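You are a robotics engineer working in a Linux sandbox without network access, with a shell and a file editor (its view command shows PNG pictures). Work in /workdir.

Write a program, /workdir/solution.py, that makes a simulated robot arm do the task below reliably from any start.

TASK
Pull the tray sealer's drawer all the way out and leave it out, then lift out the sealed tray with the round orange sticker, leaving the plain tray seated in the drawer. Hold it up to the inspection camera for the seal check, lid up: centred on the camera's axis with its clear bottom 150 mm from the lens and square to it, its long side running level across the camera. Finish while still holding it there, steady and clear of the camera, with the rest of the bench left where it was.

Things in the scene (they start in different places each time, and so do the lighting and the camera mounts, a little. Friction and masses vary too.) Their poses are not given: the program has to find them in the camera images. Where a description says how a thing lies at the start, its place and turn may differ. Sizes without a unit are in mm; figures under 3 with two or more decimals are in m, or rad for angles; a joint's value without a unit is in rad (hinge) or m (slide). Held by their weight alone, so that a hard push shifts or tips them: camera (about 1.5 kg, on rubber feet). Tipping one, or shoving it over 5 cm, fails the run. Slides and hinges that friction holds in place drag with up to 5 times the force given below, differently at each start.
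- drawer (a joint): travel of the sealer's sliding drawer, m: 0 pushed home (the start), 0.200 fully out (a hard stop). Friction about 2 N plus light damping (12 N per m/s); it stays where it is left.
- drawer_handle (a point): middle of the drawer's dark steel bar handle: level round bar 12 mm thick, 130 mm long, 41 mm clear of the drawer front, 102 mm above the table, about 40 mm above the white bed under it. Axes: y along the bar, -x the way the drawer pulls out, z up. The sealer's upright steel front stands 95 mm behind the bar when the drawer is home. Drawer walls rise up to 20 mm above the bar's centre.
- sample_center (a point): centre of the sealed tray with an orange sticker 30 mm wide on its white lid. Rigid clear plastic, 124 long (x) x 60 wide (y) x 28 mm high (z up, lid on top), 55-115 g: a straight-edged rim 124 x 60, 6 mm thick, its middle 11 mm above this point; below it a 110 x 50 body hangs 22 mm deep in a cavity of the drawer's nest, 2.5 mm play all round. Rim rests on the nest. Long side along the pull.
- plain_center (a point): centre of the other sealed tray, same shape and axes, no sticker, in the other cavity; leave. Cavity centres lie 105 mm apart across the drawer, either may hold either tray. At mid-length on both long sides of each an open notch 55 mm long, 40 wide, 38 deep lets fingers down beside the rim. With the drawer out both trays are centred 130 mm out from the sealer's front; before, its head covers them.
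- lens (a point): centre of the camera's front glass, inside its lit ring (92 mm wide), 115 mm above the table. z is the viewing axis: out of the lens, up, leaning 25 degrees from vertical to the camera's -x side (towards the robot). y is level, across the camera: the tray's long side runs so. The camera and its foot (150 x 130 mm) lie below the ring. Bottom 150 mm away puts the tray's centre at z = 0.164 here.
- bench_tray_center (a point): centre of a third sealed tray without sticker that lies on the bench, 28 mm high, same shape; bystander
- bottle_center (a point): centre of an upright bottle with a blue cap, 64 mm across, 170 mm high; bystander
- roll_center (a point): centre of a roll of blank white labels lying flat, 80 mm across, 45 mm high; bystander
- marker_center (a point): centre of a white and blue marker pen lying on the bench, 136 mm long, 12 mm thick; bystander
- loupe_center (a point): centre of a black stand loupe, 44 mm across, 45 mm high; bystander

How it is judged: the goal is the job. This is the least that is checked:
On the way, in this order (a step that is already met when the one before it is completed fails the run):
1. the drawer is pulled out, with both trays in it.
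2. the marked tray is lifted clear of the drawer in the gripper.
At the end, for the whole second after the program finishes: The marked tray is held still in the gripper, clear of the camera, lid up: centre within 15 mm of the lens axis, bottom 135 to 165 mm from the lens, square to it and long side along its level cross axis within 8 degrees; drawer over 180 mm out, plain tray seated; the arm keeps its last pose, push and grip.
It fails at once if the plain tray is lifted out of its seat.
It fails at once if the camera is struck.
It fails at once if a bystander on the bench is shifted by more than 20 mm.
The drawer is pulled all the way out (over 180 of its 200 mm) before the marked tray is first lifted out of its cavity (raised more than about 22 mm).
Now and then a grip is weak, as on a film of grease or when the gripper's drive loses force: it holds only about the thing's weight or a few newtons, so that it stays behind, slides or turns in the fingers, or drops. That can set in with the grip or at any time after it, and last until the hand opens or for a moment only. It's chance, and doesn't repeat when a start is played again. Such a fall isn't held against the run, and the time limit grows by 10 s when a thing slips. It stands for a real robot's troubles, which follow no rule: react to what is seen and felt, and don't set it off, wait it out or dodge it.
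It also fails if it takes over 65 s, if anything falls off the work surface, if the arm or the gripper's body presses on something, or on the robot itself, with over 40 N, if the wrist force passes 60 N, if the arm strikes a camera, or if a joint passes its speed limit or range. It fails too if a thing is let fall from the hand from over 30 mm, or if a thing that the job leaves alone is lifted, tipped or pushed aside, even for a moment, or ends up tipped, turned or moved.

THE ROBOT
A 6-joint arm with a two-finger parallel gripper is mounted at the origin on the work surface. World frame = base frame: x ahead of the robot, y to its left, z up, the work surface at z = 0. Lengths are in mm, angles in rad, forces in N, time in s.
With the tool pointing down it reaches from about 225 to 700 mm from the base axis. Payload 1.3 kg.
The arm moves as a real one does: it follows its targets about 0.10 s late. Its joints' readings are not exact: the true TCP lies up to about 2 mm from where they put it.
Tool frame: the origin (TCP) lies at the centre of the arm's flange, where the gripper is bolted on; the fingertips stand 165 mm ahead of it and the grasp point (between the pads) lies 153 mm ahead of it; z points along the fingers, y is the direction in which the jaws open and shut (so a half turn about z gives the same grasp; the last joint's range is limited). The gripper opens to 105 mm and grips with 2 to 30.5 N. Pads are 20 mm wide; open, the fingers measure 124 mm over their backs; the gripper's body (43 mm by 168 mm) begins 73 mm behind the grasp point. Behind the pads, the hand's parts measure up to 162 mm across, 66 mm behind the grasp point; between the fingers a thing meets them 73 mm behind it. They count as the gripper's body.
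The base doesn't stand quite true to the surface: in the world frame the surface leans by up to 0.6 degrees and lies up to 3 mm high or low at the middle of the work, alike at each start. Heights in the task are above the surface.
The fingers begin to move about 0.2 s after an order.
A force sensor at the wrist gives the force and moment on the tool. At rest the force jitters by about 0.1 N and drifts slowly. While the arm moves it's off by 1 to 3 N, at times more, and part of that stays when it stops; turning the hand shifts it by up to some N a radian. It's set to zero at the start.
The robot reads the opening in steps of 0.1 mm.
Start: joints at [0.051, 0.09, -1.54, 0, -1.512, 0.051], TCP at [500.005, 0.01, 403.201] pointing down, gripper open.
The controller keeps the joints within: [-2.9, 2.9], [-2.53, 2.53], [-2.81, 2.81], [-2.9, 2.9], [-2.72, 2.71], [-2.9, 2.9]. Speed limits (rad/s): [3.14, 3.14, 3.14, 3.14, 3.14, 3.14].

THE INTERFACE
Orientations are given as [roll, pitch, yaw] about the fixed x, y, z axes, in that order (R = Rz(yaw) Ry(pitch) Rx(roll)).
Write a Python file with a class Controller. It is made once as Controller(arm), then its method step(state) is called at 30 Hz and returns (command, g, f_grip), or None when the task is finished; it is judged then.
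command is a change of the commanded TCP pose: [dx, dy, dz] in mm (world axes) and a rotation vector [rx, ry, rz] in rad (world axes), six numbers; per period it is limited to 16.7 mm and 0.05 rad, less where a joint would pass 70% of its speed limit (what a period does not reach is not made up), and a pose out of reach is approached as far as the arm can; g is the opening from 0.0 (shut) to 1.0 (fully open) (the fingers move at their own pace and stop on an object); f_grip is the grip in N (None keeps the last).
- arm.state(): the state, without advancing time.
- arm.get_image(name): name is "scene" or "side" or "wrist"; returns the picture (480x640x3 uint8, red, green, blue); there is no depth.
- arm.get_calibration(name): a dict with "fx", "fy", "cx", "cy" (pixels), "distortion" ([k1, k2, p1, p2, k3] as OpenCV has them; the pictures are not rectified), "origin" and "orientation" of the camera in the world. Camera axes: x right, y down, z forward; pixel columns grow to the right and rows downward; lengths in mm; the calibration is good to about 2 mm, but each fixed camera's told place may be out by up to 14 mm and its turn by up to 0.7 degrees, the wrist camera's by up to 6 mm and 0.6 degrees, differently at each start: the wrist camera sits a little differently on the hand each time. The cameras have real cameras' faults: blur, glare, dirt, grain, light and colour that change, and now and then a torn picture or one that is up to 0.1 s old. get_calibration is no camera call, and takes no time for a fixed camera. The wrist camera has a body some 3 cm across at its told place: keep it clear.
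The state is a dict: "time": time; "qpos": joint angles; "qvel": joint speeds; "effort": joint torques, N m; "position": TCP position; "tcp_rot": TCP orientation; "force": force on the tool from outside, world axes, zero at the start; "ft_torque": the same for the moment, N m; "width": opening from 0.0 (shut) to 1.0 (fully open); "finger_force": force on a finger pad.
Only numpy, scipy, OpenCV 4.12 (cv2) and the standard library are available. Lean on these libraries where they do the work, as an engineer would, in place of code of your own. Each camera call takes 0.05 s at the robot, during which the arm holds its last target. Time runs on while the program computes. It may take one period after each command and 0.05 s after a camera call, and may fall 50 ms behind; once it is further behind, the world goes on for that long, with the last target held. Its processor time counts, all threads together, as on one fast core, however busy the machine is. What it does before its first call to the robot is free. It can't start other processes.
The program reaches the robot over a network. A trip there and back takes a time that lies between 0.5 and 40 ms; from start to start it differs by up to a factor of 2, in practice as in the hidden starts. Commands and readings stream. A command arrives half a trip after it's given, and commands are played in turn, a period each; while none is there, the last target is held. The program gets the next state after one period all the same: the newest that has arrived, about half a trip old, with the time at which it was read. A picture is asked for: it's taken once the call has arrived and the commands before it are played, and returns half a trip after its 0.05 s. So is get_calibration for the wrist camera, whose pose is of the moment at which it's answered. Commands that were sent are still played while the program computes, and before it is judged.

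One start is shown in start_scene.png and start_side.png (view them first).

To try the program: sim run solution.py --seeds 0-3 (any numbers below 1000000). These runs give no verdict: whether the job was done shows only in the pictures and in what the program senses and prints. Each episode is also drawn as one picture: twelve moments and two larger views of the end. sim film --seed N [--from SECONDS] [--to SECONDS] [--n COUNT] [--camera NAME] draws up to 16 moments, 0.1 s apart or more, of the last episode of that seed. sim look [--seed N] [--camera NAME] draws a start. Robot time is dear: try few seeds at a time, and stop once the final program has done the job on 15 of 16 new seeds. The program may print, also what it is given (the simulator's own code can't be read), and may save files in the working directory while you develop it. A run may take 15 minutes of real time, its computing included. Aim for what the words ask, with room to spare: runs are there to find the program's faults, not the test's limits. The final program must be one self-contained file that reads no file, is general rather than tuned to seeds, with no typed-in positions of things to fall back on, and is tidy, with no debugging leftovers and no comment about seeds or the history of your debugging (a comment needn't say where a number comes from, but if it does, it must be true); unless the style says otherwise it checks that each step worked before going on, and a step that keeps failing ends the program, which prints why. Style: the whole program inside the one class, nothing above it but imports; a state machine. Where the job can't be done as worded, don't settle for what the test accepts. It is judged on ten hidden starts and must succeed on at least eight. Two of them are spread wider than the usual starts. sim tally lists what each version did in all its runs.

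```bash
cd /workdir; ls -la; sim --help; nproc; python3 -V
```

View /workdir/start_scene.png

View /workdir/start_side.png

```text
total 660
drwxr-xr-x  3 agent agent   4096 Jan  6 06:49 .
drwxr-xr-x 23 root  root    4096 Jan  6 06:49 ..
drwxr-xr-x  2 agent agent   4096 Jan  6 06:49 pics
-rw-r--r--  1 agent agent 328597 Jan  1  1970 start_scene.png
-rw-r--r--  1 agent agent 331489 Jan  1  1970 start_side.png
usage: sim [-h] {run,look,film,tally} ...

positional arguments:
  {run,look,film,tally}

options:
  -h, --help            show this help message and exit
4
Python 3.13.15
```

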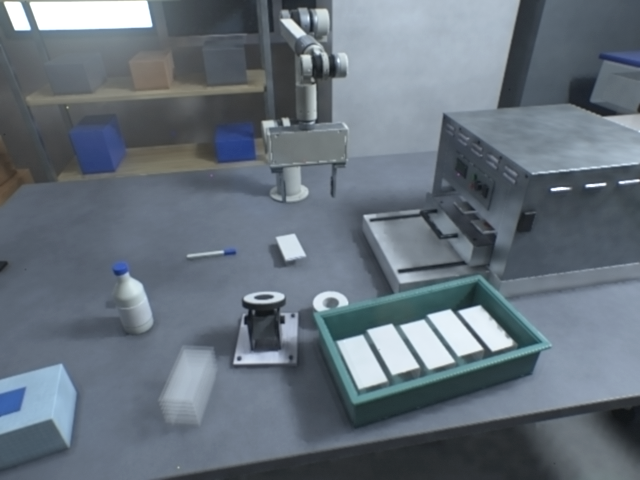

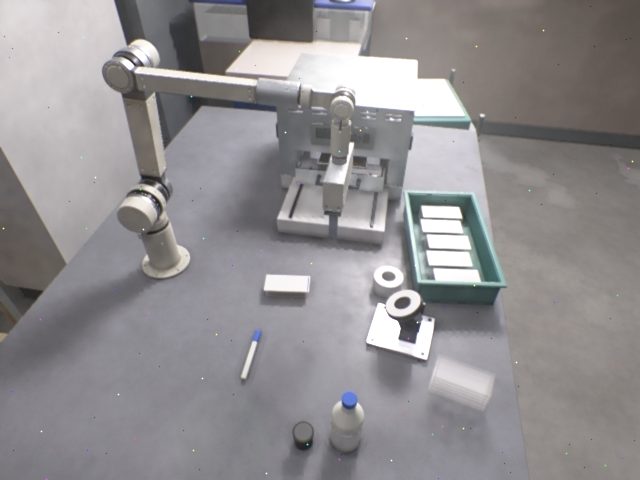

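```bash
cd /workdir; for c in run look film tally; do sim $c --help; done; ls pics; python3 -c "import cv2,scipy,numpy;print(cv2.__version__,scipy.__version__,numpy.__version__)"; pip list 2>/dev/null
```

```bash
cd /workdir; for s in 1 2 3 4 5 6; do sim look --seed $s; done; sim look --seed 1 --camera wrist; ls pics
```

```text
usage: sim run [-h] [--seeds SEEDS] [--film] program

positional arguments:
  program

options:
  -h, --help     show this help message and exit
  --seeds SEEDS
  --film
usage: sim look [-h] [--seed SEED] [--camera CAMERA]

options:
  -h, --help       show this help message and exit
  --seed SEED
  --camera CAMERA
usage: sim film [-h] [--seed SEED] [--from START] [--to STOP] [--n N]
                [--camera CAMERA]

options:
  -h, --help       show this help message and exit
  --seed SEED
  --from START
  --to STOP
  --n N
  --camera CAMERA
usage: sim tally [-h] [program]

positional arguments:
  program

options:
  -h, --help  show this help message and exit
4.12.0 1.16.1 2.3.5
```

```text
picture: /workdir/pics/look_1.png
picture: /workdir/pics/look_2.png
picture: /workdir/pics/look_3.png
picture: /workdir/pics/look_4.png
picture: /workdir/pics/look_5.png
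picture: /workdir/pics/look_6.png
picture: /workdir/pics/look_7.png
look_1.png
look_2.png
look_3.png
look_4.png
look_5.png
look_6.png
look_7.png
```

```bash
cd /workdir; python3 -c "
import cv2,numpy as np
im=[cv2.imread(f'pics/look_{i}.png') for i in range(1,8)]
print([i.shape for i in im])
cv2.imwrite('m.png',np.vstack([np.hstack(im[i:i+2]) for i in (0,2,4)]))"
```

View /workdir/m.png

View /workdir/pics/look_7.png

```text
[(480, 640, 3), (480, 640, 3), (480, 640, 3), (480, 640, 3), (480, 640, 3), (480, 640, 3), (480, 640, 3)]
```

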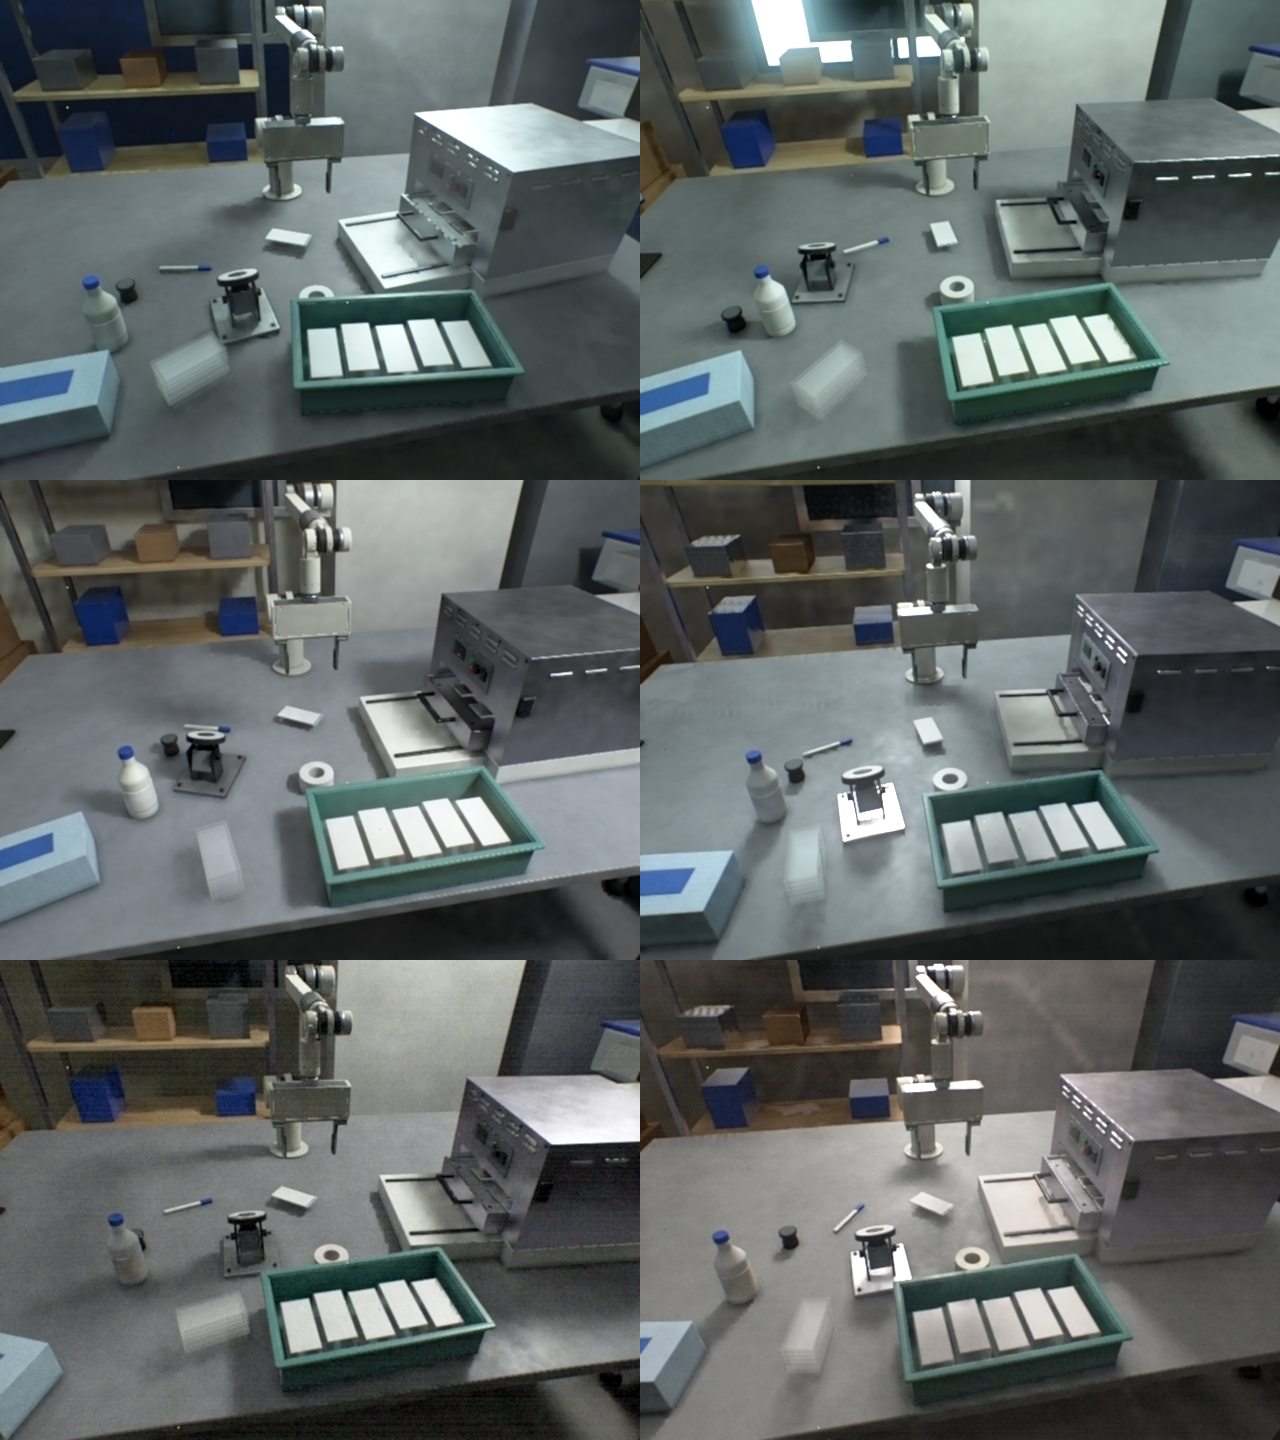

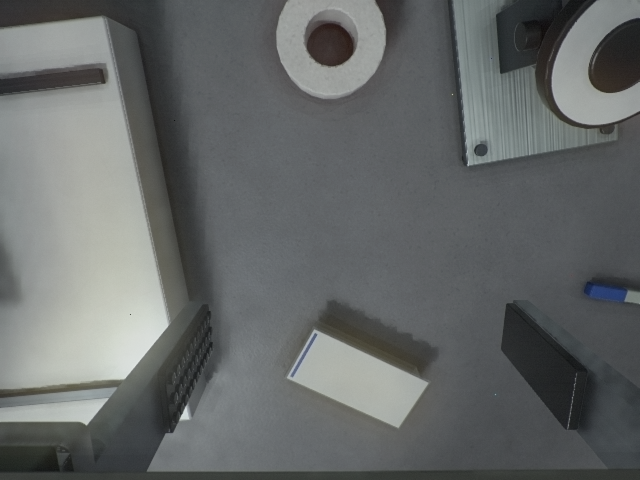

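```bash
cd /workdir; mkdir -p d; cat > ex0.py <<'E'
import numpy as np, cv2
class Controller:
    def __init__(s,arm):
        s.arm=arm
    def step(s,st):
        print(st)
        for n in ('scene','side','wrist'): print(n,s.arm.get_calibration(n))
        return None
E
sim run ex0.py --seeds 1
```

```text
seed 1: ran (1.31 s)
  peaks (forces smoothed over 0.04 s; joint_speed as a share of its limit): {'wrist_N': 0.02, 'joint_speed': 0.0}
  printed:
    {'time': 0.0, 'qpos': array([ 5.05019197e-02,  9.09462711e-02, -1.54188320e+00,  1.16585829e-04,
           -1.51149842e+00,  5.05005440e-02]), 'qvel': array([-0.00065597,  0.00059497, -0.00193095, -0.00024422,  0.00382505,
            0.00299383]), 'effort': array([ 0.01129586, -9.17866276,  8.26994795, -0.36584037,  0.02523875,
            0.03061786]), 'position': array([4.99778521e+02, 1.29949737e-02, 4.01898709e+02]), 'tcp_rot': array([ 3.14157079e+00,  2.73762435e-03, -5.72254972e-06]), 'force': array([0., 0., 0.]), 'ft_torque': array([0.00548695, 0.00365776, 0.00206754]), 'finger_force': 0.0, 'width': 0.9997049305158956}
    scene {'fx': 425.88, 'fy': 425.88, 'cx': 319.5, 'cy': 239.5, 'distortion': array([-0.05,  0.06,  0.  ,  0.  ,  0.  ]), 'origin': array([1367.09869078, -135.30141373,  659.2996993 ]), 'orientation': array([-2.1359926 , -0.01307775,  1.38159464])}
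    side {'fx': 435.75, 'fy': 434.58, 'cx': 321.75, 'cy': 248.39, 'distortion': array([-0.05182,  0.05373,  0.00024,  0.00125, -0.01751]), 'origin': array([ 621.78446559, -783.51229164,  878.23888612]), 'orientation': array([-2.33201648,  0.02704314,  0.1490902 ])}
    wrist {'fx': 435.65, 'fy': 435.1, 'cx': 321.91, 'cy': 241.1, 'distortion': array([-5.357e-02,  5.939e-02, -7.800e-04, -1.000e-05, -2.017e-02]), 'origin': array([568.2785026 ,  17.33134944, 380.98760356]), 'orientation': array([ 2.87752960e+00, -2.88144930e-04, -1.57045826e+00])}
1 run
```

```bash
cd /workdir; cat > ex1.py <<'E'
import numpy as np, cv2, pickle, os, glob
from scipy.spatial.transform import Rotation as Ro
def rot(yaw,rx=0,ry=0): return Ro.from_euler('xyz',[rx,ry,0],degrees=True)*Ro.from_euler('xyz',[180,0,yaw],degrees=True)
class Controller:
    def __init__(s,arm):
        s.arm=arm; s.g=s.run(); s.log=[]
    def step(s,st):
        s.st=st
        return next(s.g,None)
    def move(s,p,R):
        p0=s.st['position'];R0=Ro.from_euler('xyz',s.st['tcp_rot'])
        d=np.r_[np.array(p)-p0,(R*R0.inv()).as_rotvec()]
        n=int(30*max(np.linalg.norm(d[:3])/200,np.linalg.norm(d[3:])/0.8,.4))
        u=np.linspace(0,1,n+1);u=u*u*(3-2*u)
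        for k in np.diff(u): yield d*k,1.0,None
        for k in range(10): yield np.zeros(6),1.0,None
    def snap(s,n='wrist'):
        s.log.append(dict(n=n,im=s.arm.get_image(n),cal=s.arm.get_calibration(n),st=s.st))
    def run(s):
        s.snap('scene');s.snap('side');s.snap()
        for p,R in [((520,-130,480),rot(0)),((540,-130,430),rot(-90)),((480,0,480),rot(0)),((470,100,450),rot(0,25)),((470,100,450),rot(-90,10))]:
            yield from s.move(p,R); s.snap(); print(s.st['position'].round(1),s.st['qpos'].round(2))
        k=str(int(s.log[0]['cal']['origin'][0]*100))
        pickle.dump(s.log,open(f'd/a{len(glob.glob("d/a*"))}_{k}.pkl','wb'))
E
sim run ex1.py --seeds 1-2; ls d
cat > mont.py <<'E'
import sys,pickle,cv2,numpy as np
def mont(ims,fn,cols=3,sc=1):
    ims=[cv2.resize(i,None,fx=sc,fy=sc,interpolation=cv2.INTER_AREA) for i in ims]
    while len(ims)%cols: ims.append(ims[0]*0)
    cv2.imwrite(fn,np.vstack([np.hstack(ims[i:i+cols]) for i in range(0,len(ims),cols)])[...,::-1])
if __name__=='__main__':
    mont([e['im'] for f in sys.argv[1:] for e in pickle.load(open(f,'rb')) if e['n']=='wrist'],'m.png')
E
python3 mont.py d/a*
```

View /workdir/m.png

```text
seed 1: ran (10.62 s)
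  peaks (forces smoothed over 0.04 s; joint_speed as a share of its limit): {'wrist_N': 1.22, 'joint_speed': 0.4}
  printed:
    [ 519.8 -130.2  481.4] [-0.2   0.21 -1.24  0.   -1.69 -0.2 ]
    [ 540.5 -129.9  430.5] [-0.19  0.26 -1.29  0.   -1.59  1.38]
    [4.803e+02 3.000e-01 4.788e+02] [ 0.05  0.04 -1.44 -0.   -1.67  0.05]
    [469.5 100.  450.3] [ 0.15  0.   -1.52  0.43 -1.55  0.16]
    [469.7  99.7 450.5] [ 0.22  0.02 -1.51  0.17 -1.58  1.8 ]
seed 2: ran (10.58 s)
  peaks (forces smoothed over 0.04 s; joint_speed as a share of its limit): {'wrist_N': 1.22, 'joint_speed': 0.4}
  printed:
    [ 519.8 -130.2  481.4] [-0.2   0.21 -1.24  0.   -1.69 -0.2 ]
    [ 540.5 -130.   430.5] [-0.19  0.26 -1.29  0.   -1.59  1.38]
    [4.803e+02 3.000e-01 4.788e+02] [ 0.05  0.04 -1.44 -0.   -1.67  0.05]
    [469.5 100.  450.3] [ 0.15  0.   -1.52  0.43 -1.55  0.16]
    [469.7  99.7 450.5] [ 0.22  0.02 -1.51  0.17 -1.58  1.8 ]
seed 1 drawn, picture: /workdir/pics/film_3_1.png
seed 2 drawn, picture: /workdir/pics/film_3_2.png
2 run
a0_136709.pkl
a1_137767.pkl
```

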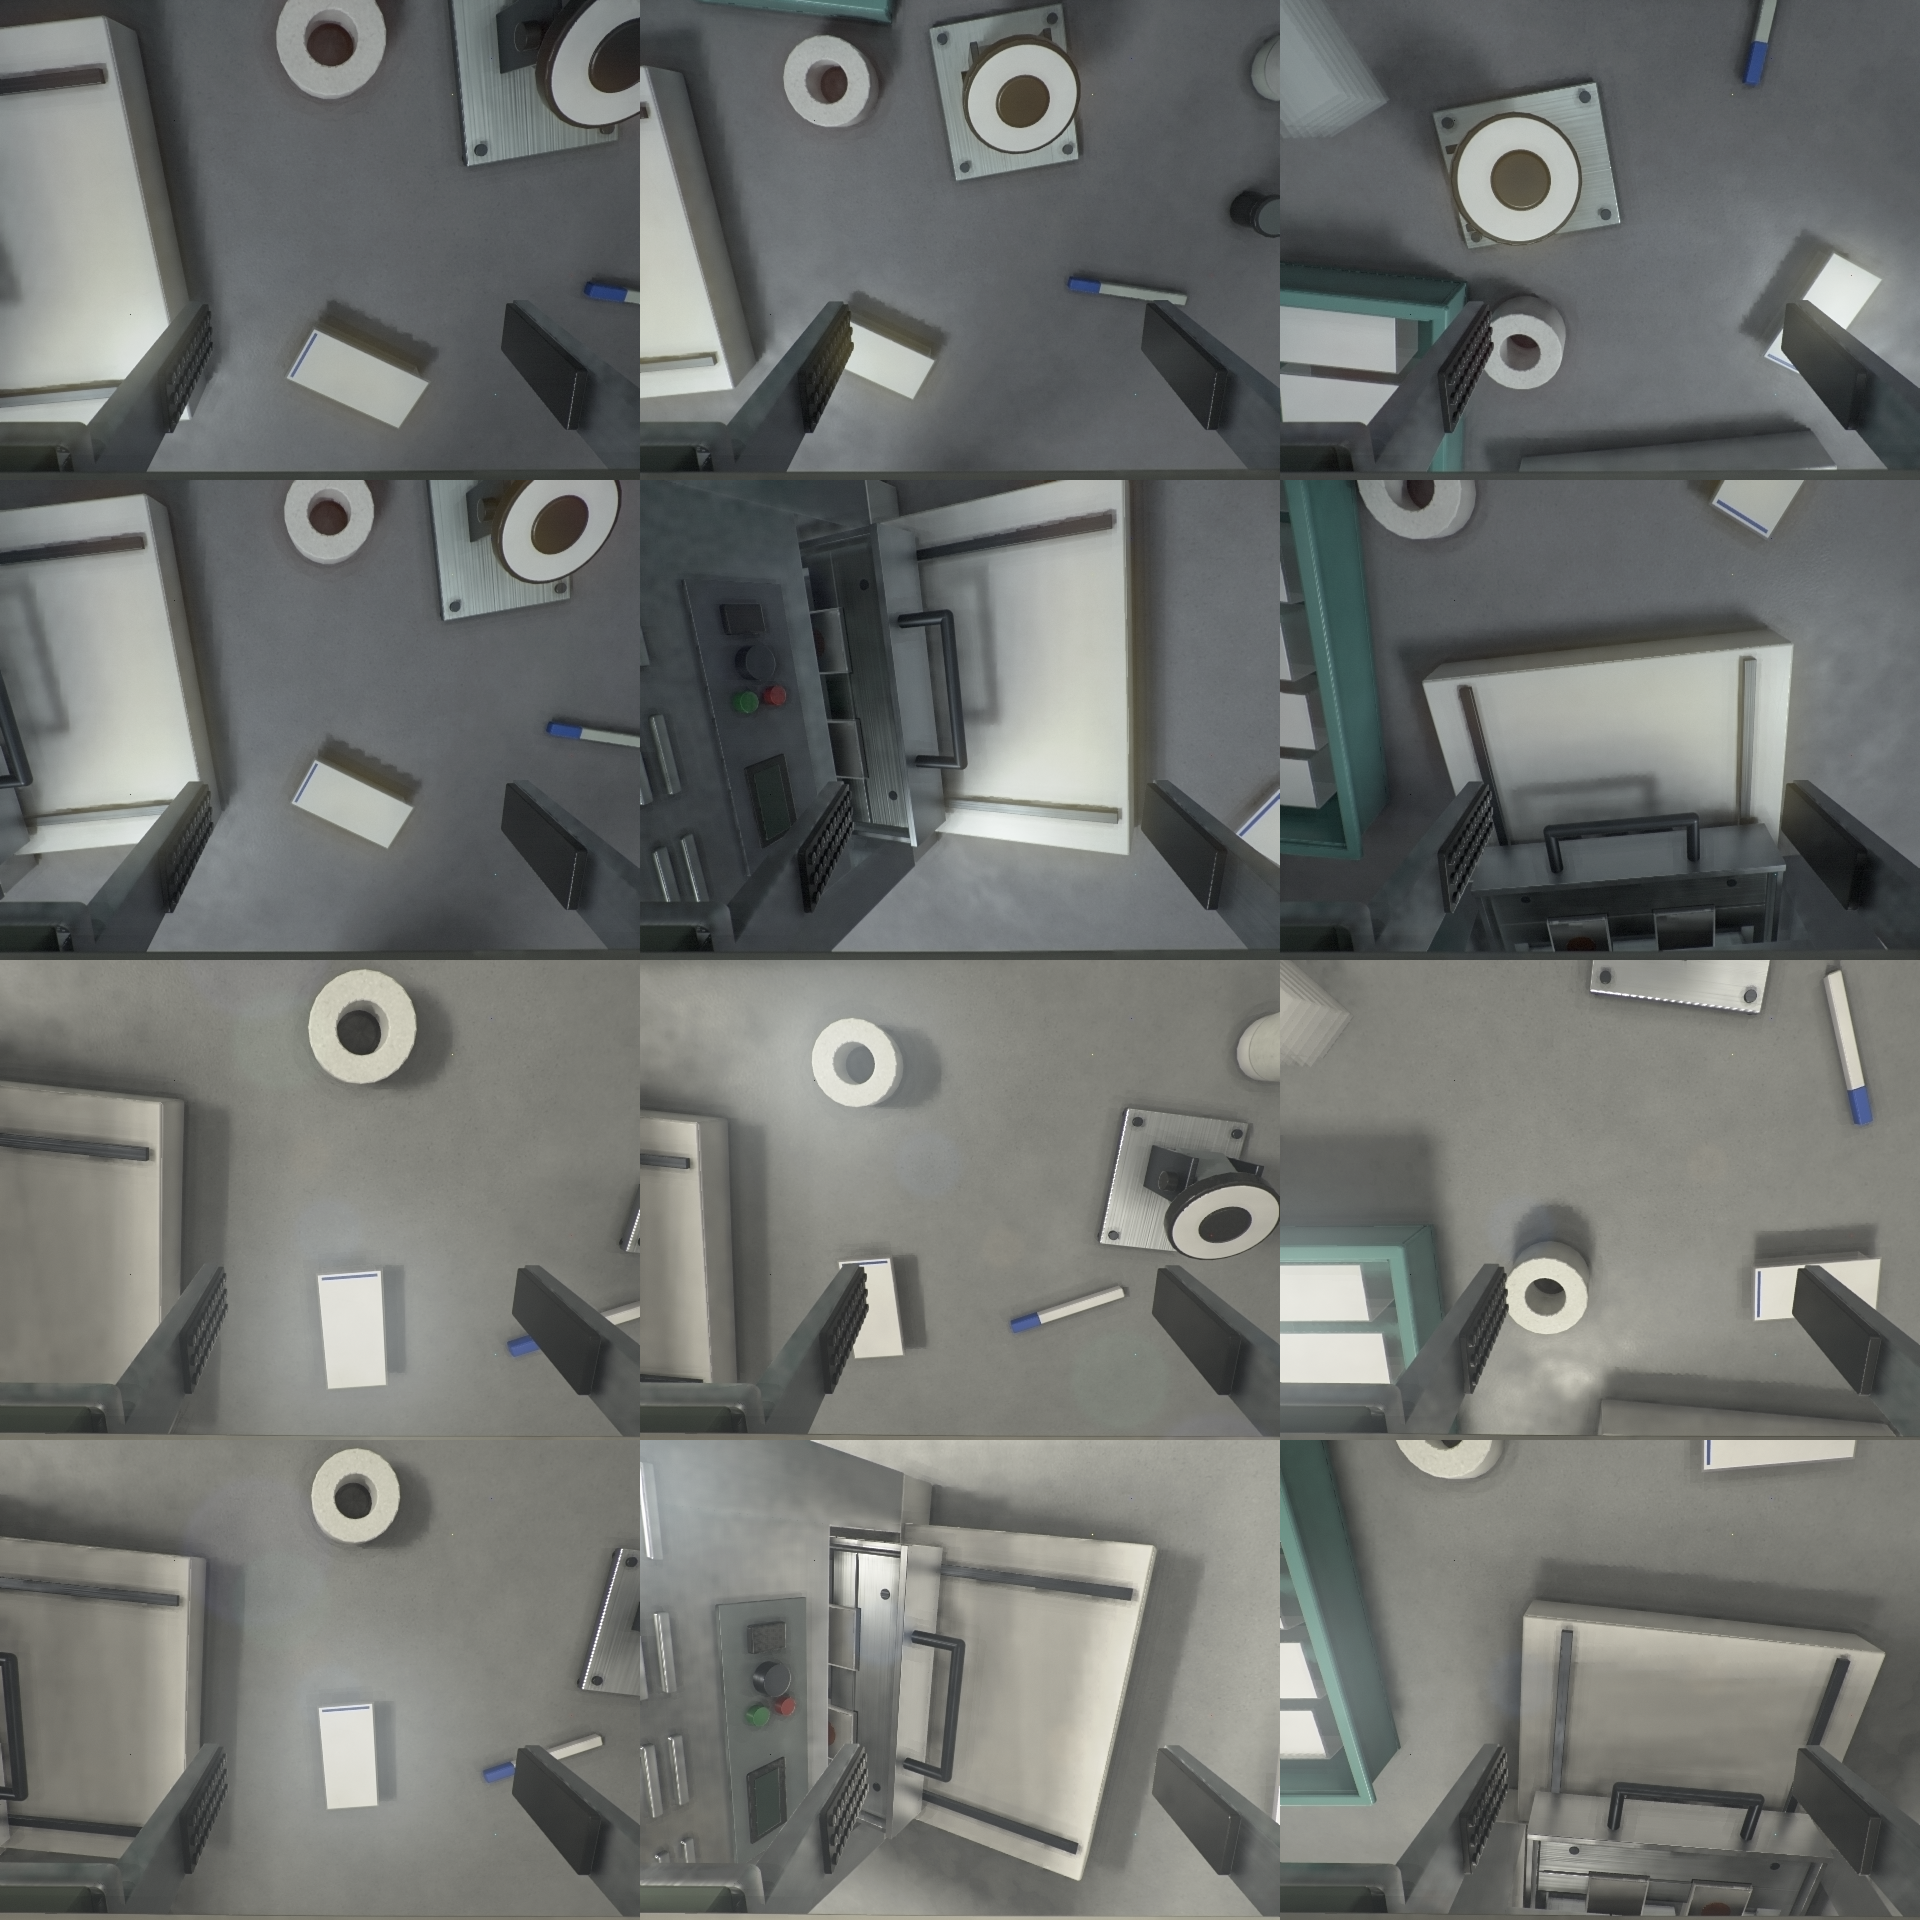

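```bash
cd /workdir; cat > geo.py <<'E'
import pickle,cv2,numpy as np,glob
from scipy.spatial.transform import Rotation as Ro
from mont import mont
def cam(e):
    c=e['cal'];return np.array([[c['fx'],0,c['cx']],[0,c['fy'],c['cy']],[0,0,1]]),c['distortion'],Ro.from_euler('xyz',c['orientation']).as_matrix(),c['origin']
def proj(e,P):
    K,D,R,o=cam(e);q=(P-o)@R;x=q[...,:2]/q[...,2:];r=(x**2).sum(-1,keepdims=True)
    f=1+D[0]*r+D[1]*r*r+D[4]*r**3
    uv=x*f*[K[0,0],K[1,1]]+K[:2,2]; uv[(r[...,0]>1.3)|(q[...,2]<0)]=-1
    return uv
def top(e,z,x0,x1,y0,y1,s=1,grid=True):
    X,Y=np.meshgrid(np.arange(x0,x1,s),np.arange(y1,y0,-s))
    uv=proj(e,np.dstack([X,Y,X*0+z])).astype('f4')
    im=cv2.remap(e['im'],uv,None,cv2.INTER_CUBIC)
    if grid:
      im[:, np.abs(X[0]%50)<s/2]//=2; im[np.abs(Y[:,0]%50)<s/2]//=2
    return im
def ray(e,uv,z):
    K,D,R,o=cam(e);n=cv2.undistortPoints(np.array(uv,float).reshape(-1,1,2),K,D)[:,0]
    d=np.c_[n,np.ones(len(n))]@R.T
    return o+d*((z-o[2])/d[:,2:])
E
python3 - <<'E'
from geo import *
np.set_printoptions(precision=3,suppress=True)
ims=[]
for f in sorted(glob.glob('d/a*')):
    L=pickle.load(open(f,'rb'))
    for i in (1,6,7): ims.append(top(L[i],102,200,800,50,650))
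    for e in L[2:]:
        K,D,R,o=cam(e);Rt=Ro.from_euler('xyz',e['st']['tcp_rot']).as_matrix()
        print((o-e['st']['position'])@Rt,Ro.from_matrix(Rt.T@R).as_euler('xyz',degrees=True))
mont(ims,'m.png')
L=pickle.load(open(sorted(glob.glob('d/a*'))[0],'rb'))
print(ray(L[4],[[240,180]],115))
# sealer top corner
def tri(es,uvs):
    A=0;b=0
    for e,uv in zip(es,uvs):
        o=cam(e)[3];d=ray(e,[uv],0)[0]-o;d/=np.linalg.norm(d);M=np.eye(3)-np.outer(d,d);A=A+M;b=b+M@o
    return np.linalg.solve(A,b)
mont([L[0]['im'],L[1]['im']],'n.png',2,1.5)
E
```

View /workdir/m.png

View /workdir/n.png

```text
[ 68.556 -17.319  20.729] [-14.974   0.015  89.98 ]
[ 68.615 -17.308  20.893] [-14.99    0.012  89.979]
[ 68.465 -17.307  20.929] [-14.976   0.032  89.975]
[ 68.44  -17.309  20.493] [-14.954   0.016  89.978]
[ 68.581 -17.342  20.714] [-14.964   0.003  89.989]
[ 68.484 -17.486  20.864] [-14.963   0.038  89.975]
[ 68.55  -17.329  20.729] [-14.973   0.015  89.98 ]
[ 68.609 -17.319  20.893] [-14.991   0.012  89.979]
[ 68.46  -17.319  20.93 ] [-14.976   0.032  89.975]
[ 68.434 -17.321  20.492] [-14.954   0.017  89.978]
[ 68.576 -17.353  20.714] [-14.964   0.003  89.989]
[ 68.484 -17.482  20.853] [-14.964   0.036  89.975]
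[[ 613.453 -162.308  115.   ]]
```

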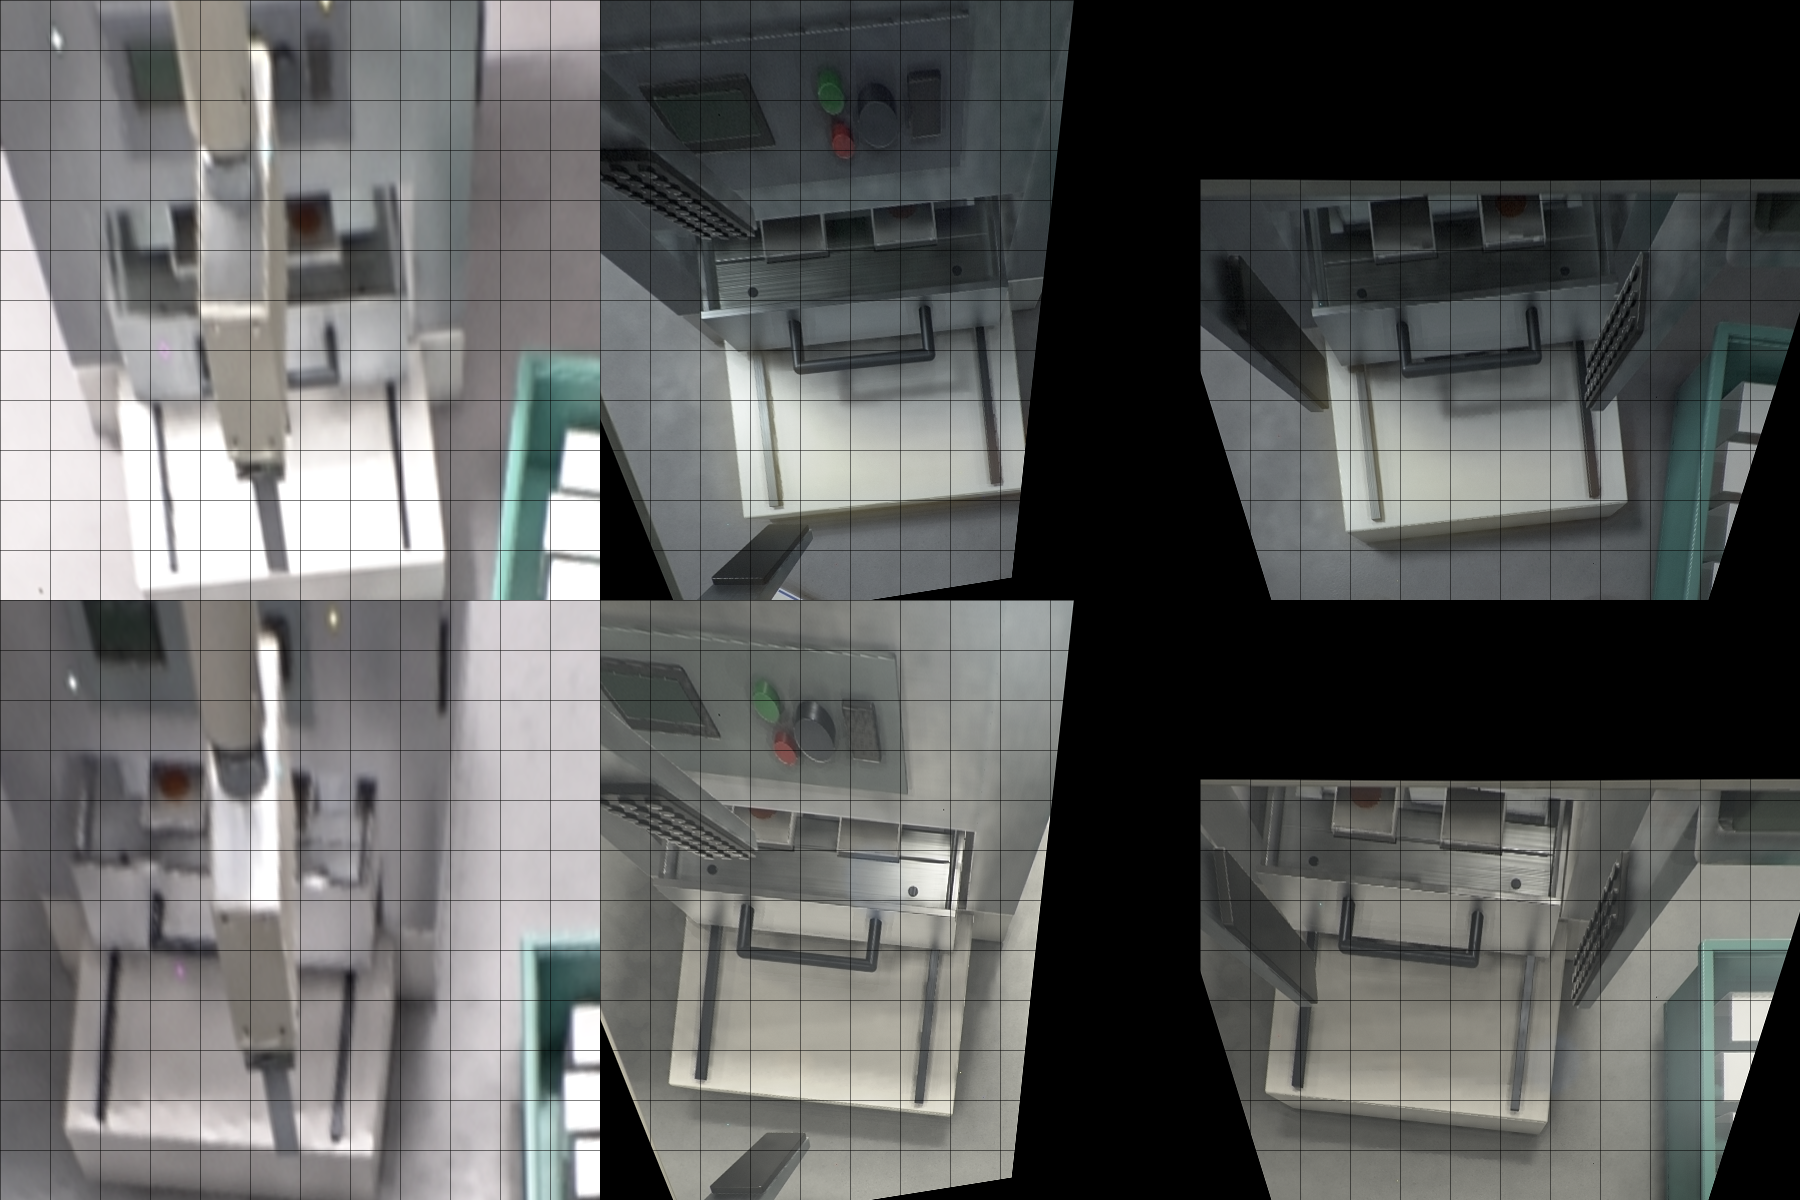

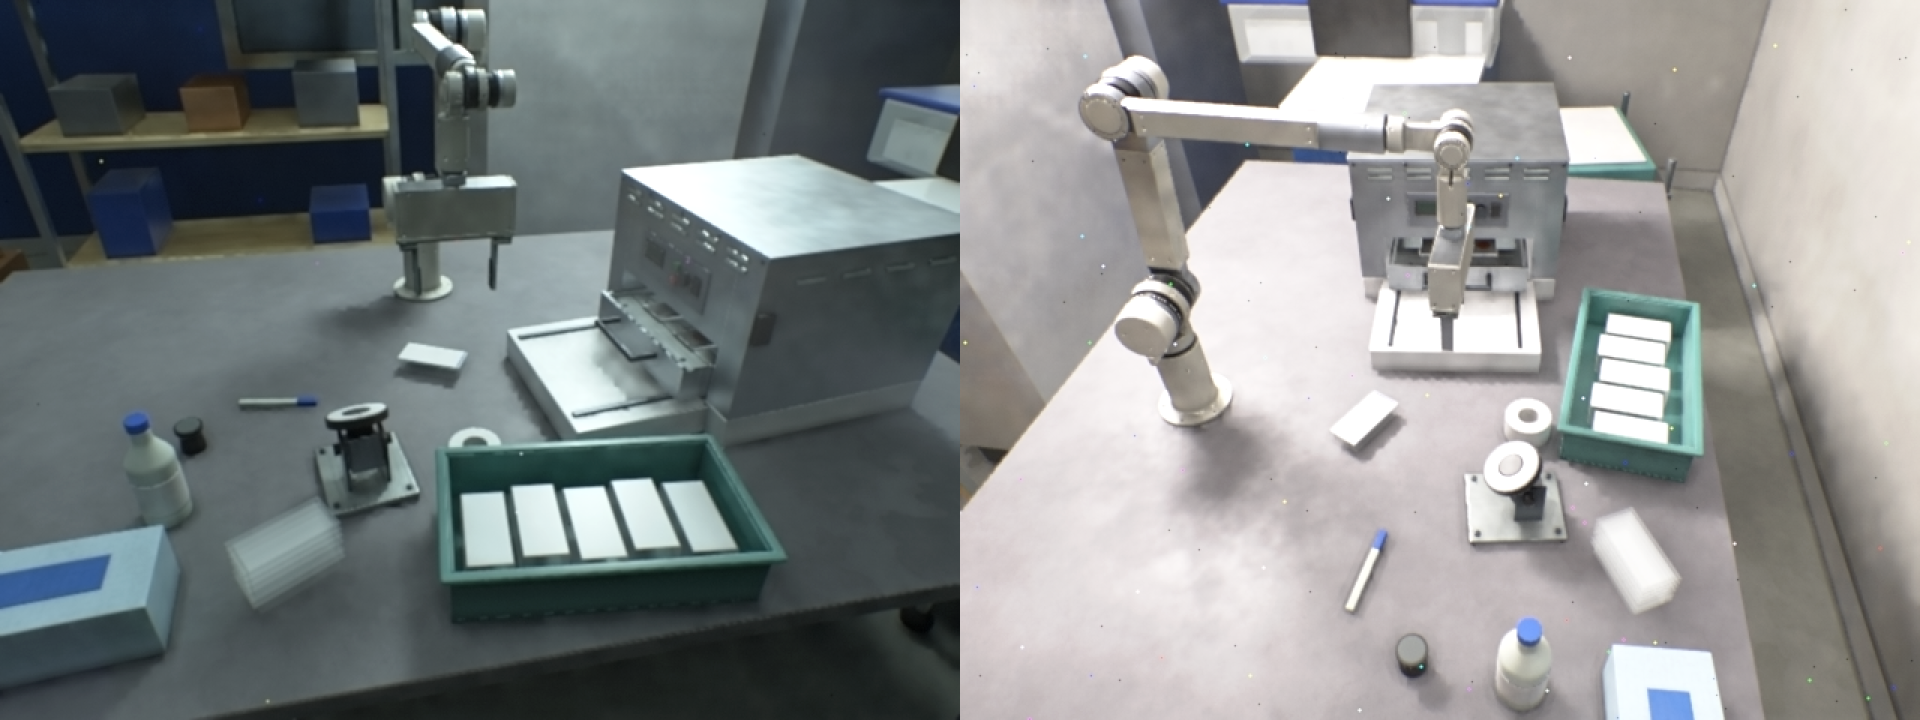

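```bash
cd /workdir; cat > solution.py <<'E'
import cv2
import numpy as np
from scipy.ndimage import gaussian_filter1d, map_coordinates
from scipy.optimize import least_squares
from scipy.spatial.transform import Rotation


class Controller:
    DT = 1 / 30
    UP = np.array([0.0, 0.0, 1.0])
    OPENING = 105.0
    TIP = 165.0

    HANDLE_HEIGHT = 102.0
    HANDLE_LEAN = np.radians(22)
    TRAVEL = 200.0
    LENS_HEIGHT = 115.0
    LENS_LEAN = np.radians(25)
    RING_RADIUS = 43.0

    def __init__(self, arm):
        cv2.setNumThreads(1)
        self.arm = arm
        self.state = arm.state()
        self.target_p, self.target_R = self.tool_pose()
        self.opening, self.grip = 1.0, 15.0
        cal = arm.get_calibration("wrist")
        self.K = np.array([[cal["fx"], 0, cal["cx"]], [0, cal["fy"], cal["cy"]], [0, 0, 1]])
        self.distortion = np.asarray(cal["distortion"], float)
        self.mount_p = self.target_R.T @ (cal["origin"] - self.target_p)
        self.mount_R = self.target_R.T @ Rotation.from_euler("xyz", cal["orientation"]).as_matrix()
        self.mount_error = np.zeros(6)
        self.machine = self.run()

    def step(self, state):
        self.state = state
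        return next(self.machine, None)

    # ---- geometry
    @staticmethod
    def turn(axis, angle):
        return Rotation.from_euler(axis, angle).as_matrix()

    def down(self, yaw):
        return self.turn("z", yaw) @ self.turn("x", np.pi)

    def tool_pose(self):
        return np.array(self.state["position"], float), Rotation.from_euler("xyz", self.state["tcp_rot"]).as_matrix()

    def camera_pose(self, view, error=None):
        error = self.mount_error if error is None else error
        return (view["p"] + view["R"] @ (self.mount_p + error[:3]),
                view["R"] @ self.mount_R @ Rotation.from_rotvec(error[3:]).as_matrix())

    def project(self, view, points, error=None):
        origin, R = self.camera_pose(view, error)
        q = (points - origin) @ R
        depth = np.maximum(q[..., 2], 1.0)
        x, y = q[..., 0] / depth, q[..., 1] / depth
        k1, k2, p1, p2, k3 = self.distortion
        r = np.minimum(x * x + y * y, 1.2)
        radial = 1 + r * (k1 + r * (k2 + r * k3))
        u = x * radial + 2 * p1 * x * y + p2 * (r + 2 * x * x)
        v = y * radial + 2 * p2 * x * y + p1 * (r + 2 * y * y)
        return np.stack([u * self.K[0, 0] + self.K[0, 2], v * self.K[1, 1] + self.K[1, 2]], -1)

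    def on_plane(self, view, pixels, point, normal, error=None):
        origin, R = self.camera_pose(view, error)
        xy = cv2.undistortPoints(np.array(pixels, float).reshape(-1, 1, 2), self.K, self.distortion)[:, 0]
        rays = np.c_[xy, np.ones(len(xy))] @ R.T
        return origin + rays * ((point - origin) @ normal / (rays @ normal))[:, None]

    def aim(self, point, R, distance, above=0.0):
        """TCP position that puts a point at a distance from the wrist camera."""
        return point - R @ (self.mount_p + self.mount_R @ (distance * np.array([0, -np.sin(above), np.cos(above)])))

    # ---- vision
    def make_view(self, image, p, R):
        grey = cv2.cvtColor(image, cv2.COLOR_RGB2GRAY)
        return {"image": image, "grey": cv2.GaussianBlur(grey.astype(np.float32), (0, 0), 0.8), "p": p, "R": R}

    def look(self):
        return self.make_view(self.arm.get_image("wrist"), *self.tool_pose())

    @staticmethod
    def find_edges(picture, pixels, normals, reach):
        """Strongest fall in brightness along each normal: its pixel and its slope."""
        s = np.arange(-reach - 1, reach + 1.01, 0.5)
        line = pixels[:, None] + normals[:, None] * s[:, None]
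        profile = map_coordinates(picture, [line[..., 1], line[..., 0]], order=1, cval=np.nan)
        fall = np.nan_to_num(-gaussian_filter1d(profile, 1.0, axis=1, order=1, mode="nearest") * 2)
        best = np.argmax(fall[:, 1:-1], 1) + 1
        a, b, c = (fall[np.arange(len(best)), best + k] for k in (-1, 0, 1))
        shift = np.clip(0.5 * (c - a) / np.maximum(2 * b - a - c, 1e-6), -1, 1)
        return pixels + normals * (s[best] + 0.5 * shift)[:, None], np.where((b >= a) & (b >= c), b, 0)

    def find_rings(self, view):
        """Bright elliptical rings with a dark middle, as (outer, inner) edge pixels."""
        grey = view["grey"].astype(np.uint8)
        rings, centres = [], []
        for level in range(230, 60, -20):
            contours, tree = cv2.findContours((grey > level).astype(np.uint8), cv2.RETR_CCOMP, cv2.CHAIN_APPROX_NONE)
            for contour, link in zip(contours, tree[0] if contours else []):
                if link[3] < 0 or not 50 < len(contour) < 500:
                    continue
                pair = [contours[link[3]], contour]
                fits = [cv2.fitEllipse(c) for c in pair]
                areas = [np.pi / 4 * f[1][0] * f[1][1] for f in fits]
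                centre = np.array(fits[0][0])
                if (any(abs(cv2.contourArea(c) - a) > 0.04 * a for c, a in zip(pair, areas))
                        or not 0.15 < areas[1] / areas[0] < 0.4
                        or np.linalg.norm(centre - fits[1][0]) > 0.08 * fits[0][1][1]
                        or any(np.linalg.norm(centre - c) < 15 for c in centres)):
                    continue
                t = np.linspace(0, 2 * np.pi, 48, endpoint=False)
                circle = np.c_[np.cos(t), np.sin(t)]
                edges = []
                for (mid, size, angle), sign in zip(fits, (1, -1)):
                    spin = self.turn("z", np.radians(angle))[:2, :2]
                    normals = (circle / size) @ spin.T
                    normals *= sign / np.linalg.norm(normals, axis=1)[:, None]
                    pixels, slope = self.find_edges(view["grey"], mid + (circle * size / 2) @ spin.T, normals, 3)
                    edges.append(pixels[slope > 4])
                if min(map(len, edges)) > 36:
                    centres.append(centre)
                    rings.append(edges)
        return rings

    def lens_frame(self, yaw, lean):
        return self.turn("z", yaw) @ self.turn("y", -lean)
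E
cat > off.py <<'E'
from geo import *
import solution
np.set_printoptions(precision=2,suppress=True,linewidth=160)
class Arm:
    def __init__(s,e): s.e=e
    def state(s): return s.e['st']
    def get_calibration(s,n): return s.e['cal']
def load(f):
    L=[e for e in pickle.load(open(f,'rb')) if e['n']=='wrist']
    c=solution.Controller(Arm(L[0]))
    return c,L,[c.make_view(e['im'],e['st']['position'],Ro.from_euler('xyz',e['st']['tcp_rot']).as_matrix()) for e in L]
E
python3 - <<'E'
from off import *
from scipy.optimize import least_squares
for f in sorted(glob.glob('d/a*')):
    c,L,V=load(f)
    for i,v in enumerate(V):
        for o,n in c.find_rings(v):
            p=c.on_plane(v,o,c.UP*115,c.UP).mean(0)
            def res(x):
                R=c.lens_frame(x[2],c.LENS_LEAN);P=np.r_[x[:2],115]
                return np.r_[np.linalg.norm(c.on_plane(v,o,P,R[:,2])-P,axis=1)-x[3],np.linalg.norm(c.on_plane(v,n,P,R[:,2])-P,axis=1)-x[4]]
            r=least_squares(res,[p[0],p[1],0,43,21])
            print(f,i,r.x*[1,1,57.3,1,1],np.std(r.fun))
E
```

```text
Traceback (most recent call last):
  File "<stdin>", line 4, in <module>
  File "/workdir/off.py", line 10, in load
    c=solution.Controller(Arm(L[0]))
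  File "/workdir/solution.py", line 33, in __init__
    self.machine = self.run()
                   ^^^^^^^^
AttributeError: 'Controller' object has no attribute 'run'
```

```bash
cd /workdir; printf '\n    def run(self):\n        yield None\n' >> solution.py
python3 - <<'E'
from off import *
from scipy.optimize import least_squares
for f in sorted(glob.glob('d/a*')):
    c,L,V=load(f)
    for i,v in enumerate(V):
        for o,n in c.find_rings(v):
            p=c.on_plane(v,o,c.UP*115,c.UP).mean(0)
            def res(x):
                R=c.lens_frame(x[2],c.LENS_LEAN);P=np.r_[x[:2],115]
                return np.r_[np.linalg.norm(c.on_plane(v,o,P,R[:,2])-P,axis=1)-x[3],np.linalg.norm(c.on_plane(v,n,P,R[:,2])-P,axis=1)-x[4]]
            r=least_squares(res,[p[0],p[1],0,43,21])
            print(f,i,r.x*[1,1,57.3,1,1],np.std(r.fun))
c,L,V=load(sorted(glob.glob('d/a*'))[0])
mont([L[2]['im'][90:270,150:330],L[3]['im'][0:180,460:640]],'m.png',2,4)
E
```

View /workdir/m.png

```text
d/a0_136709.pkl 1 [ 606.67 -159.     10.53   41.62   20.79] 0.12279055014157944
d/a0_136709.pkl 1 [621.07 -11.4   72.15  32.14  15.51] 0.6760388104861563
d/a0_136709.pkl 2 [ 612.96 -162.34   10.95   41.53   20.72] 0.0802788539232493
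d/a0_136709.pkl 2 [618.94 -32.8   85.24  28.48  14.45] 1.4025595740567587
d/a0_136709.pkl 3 [611.71  13.6  -24.91  33.08  14.2 ] 1.268388867667025
d/a1_137767.pkl 0 [598.92  -5.07 -34.12  31.43  15.23] 0.6808904843710941
d/a1_137767.pkl 1 [605.71 -31.26  78.81  32.12  15.82] 0.3854508706806501
d/a1_137767.pkl 1 [ 476.11 -334.31   -7.66   41.4    20.82] 0.4569677816229238
d/a1_137767.pkl 2 [600.24 -46.18  77.64  29.22  14.59] 1.0155843103706255
d/a1_137767.pkl 3 [597.39  -6.69 -22.69  33.    15.91] 0.6427897323834492
```

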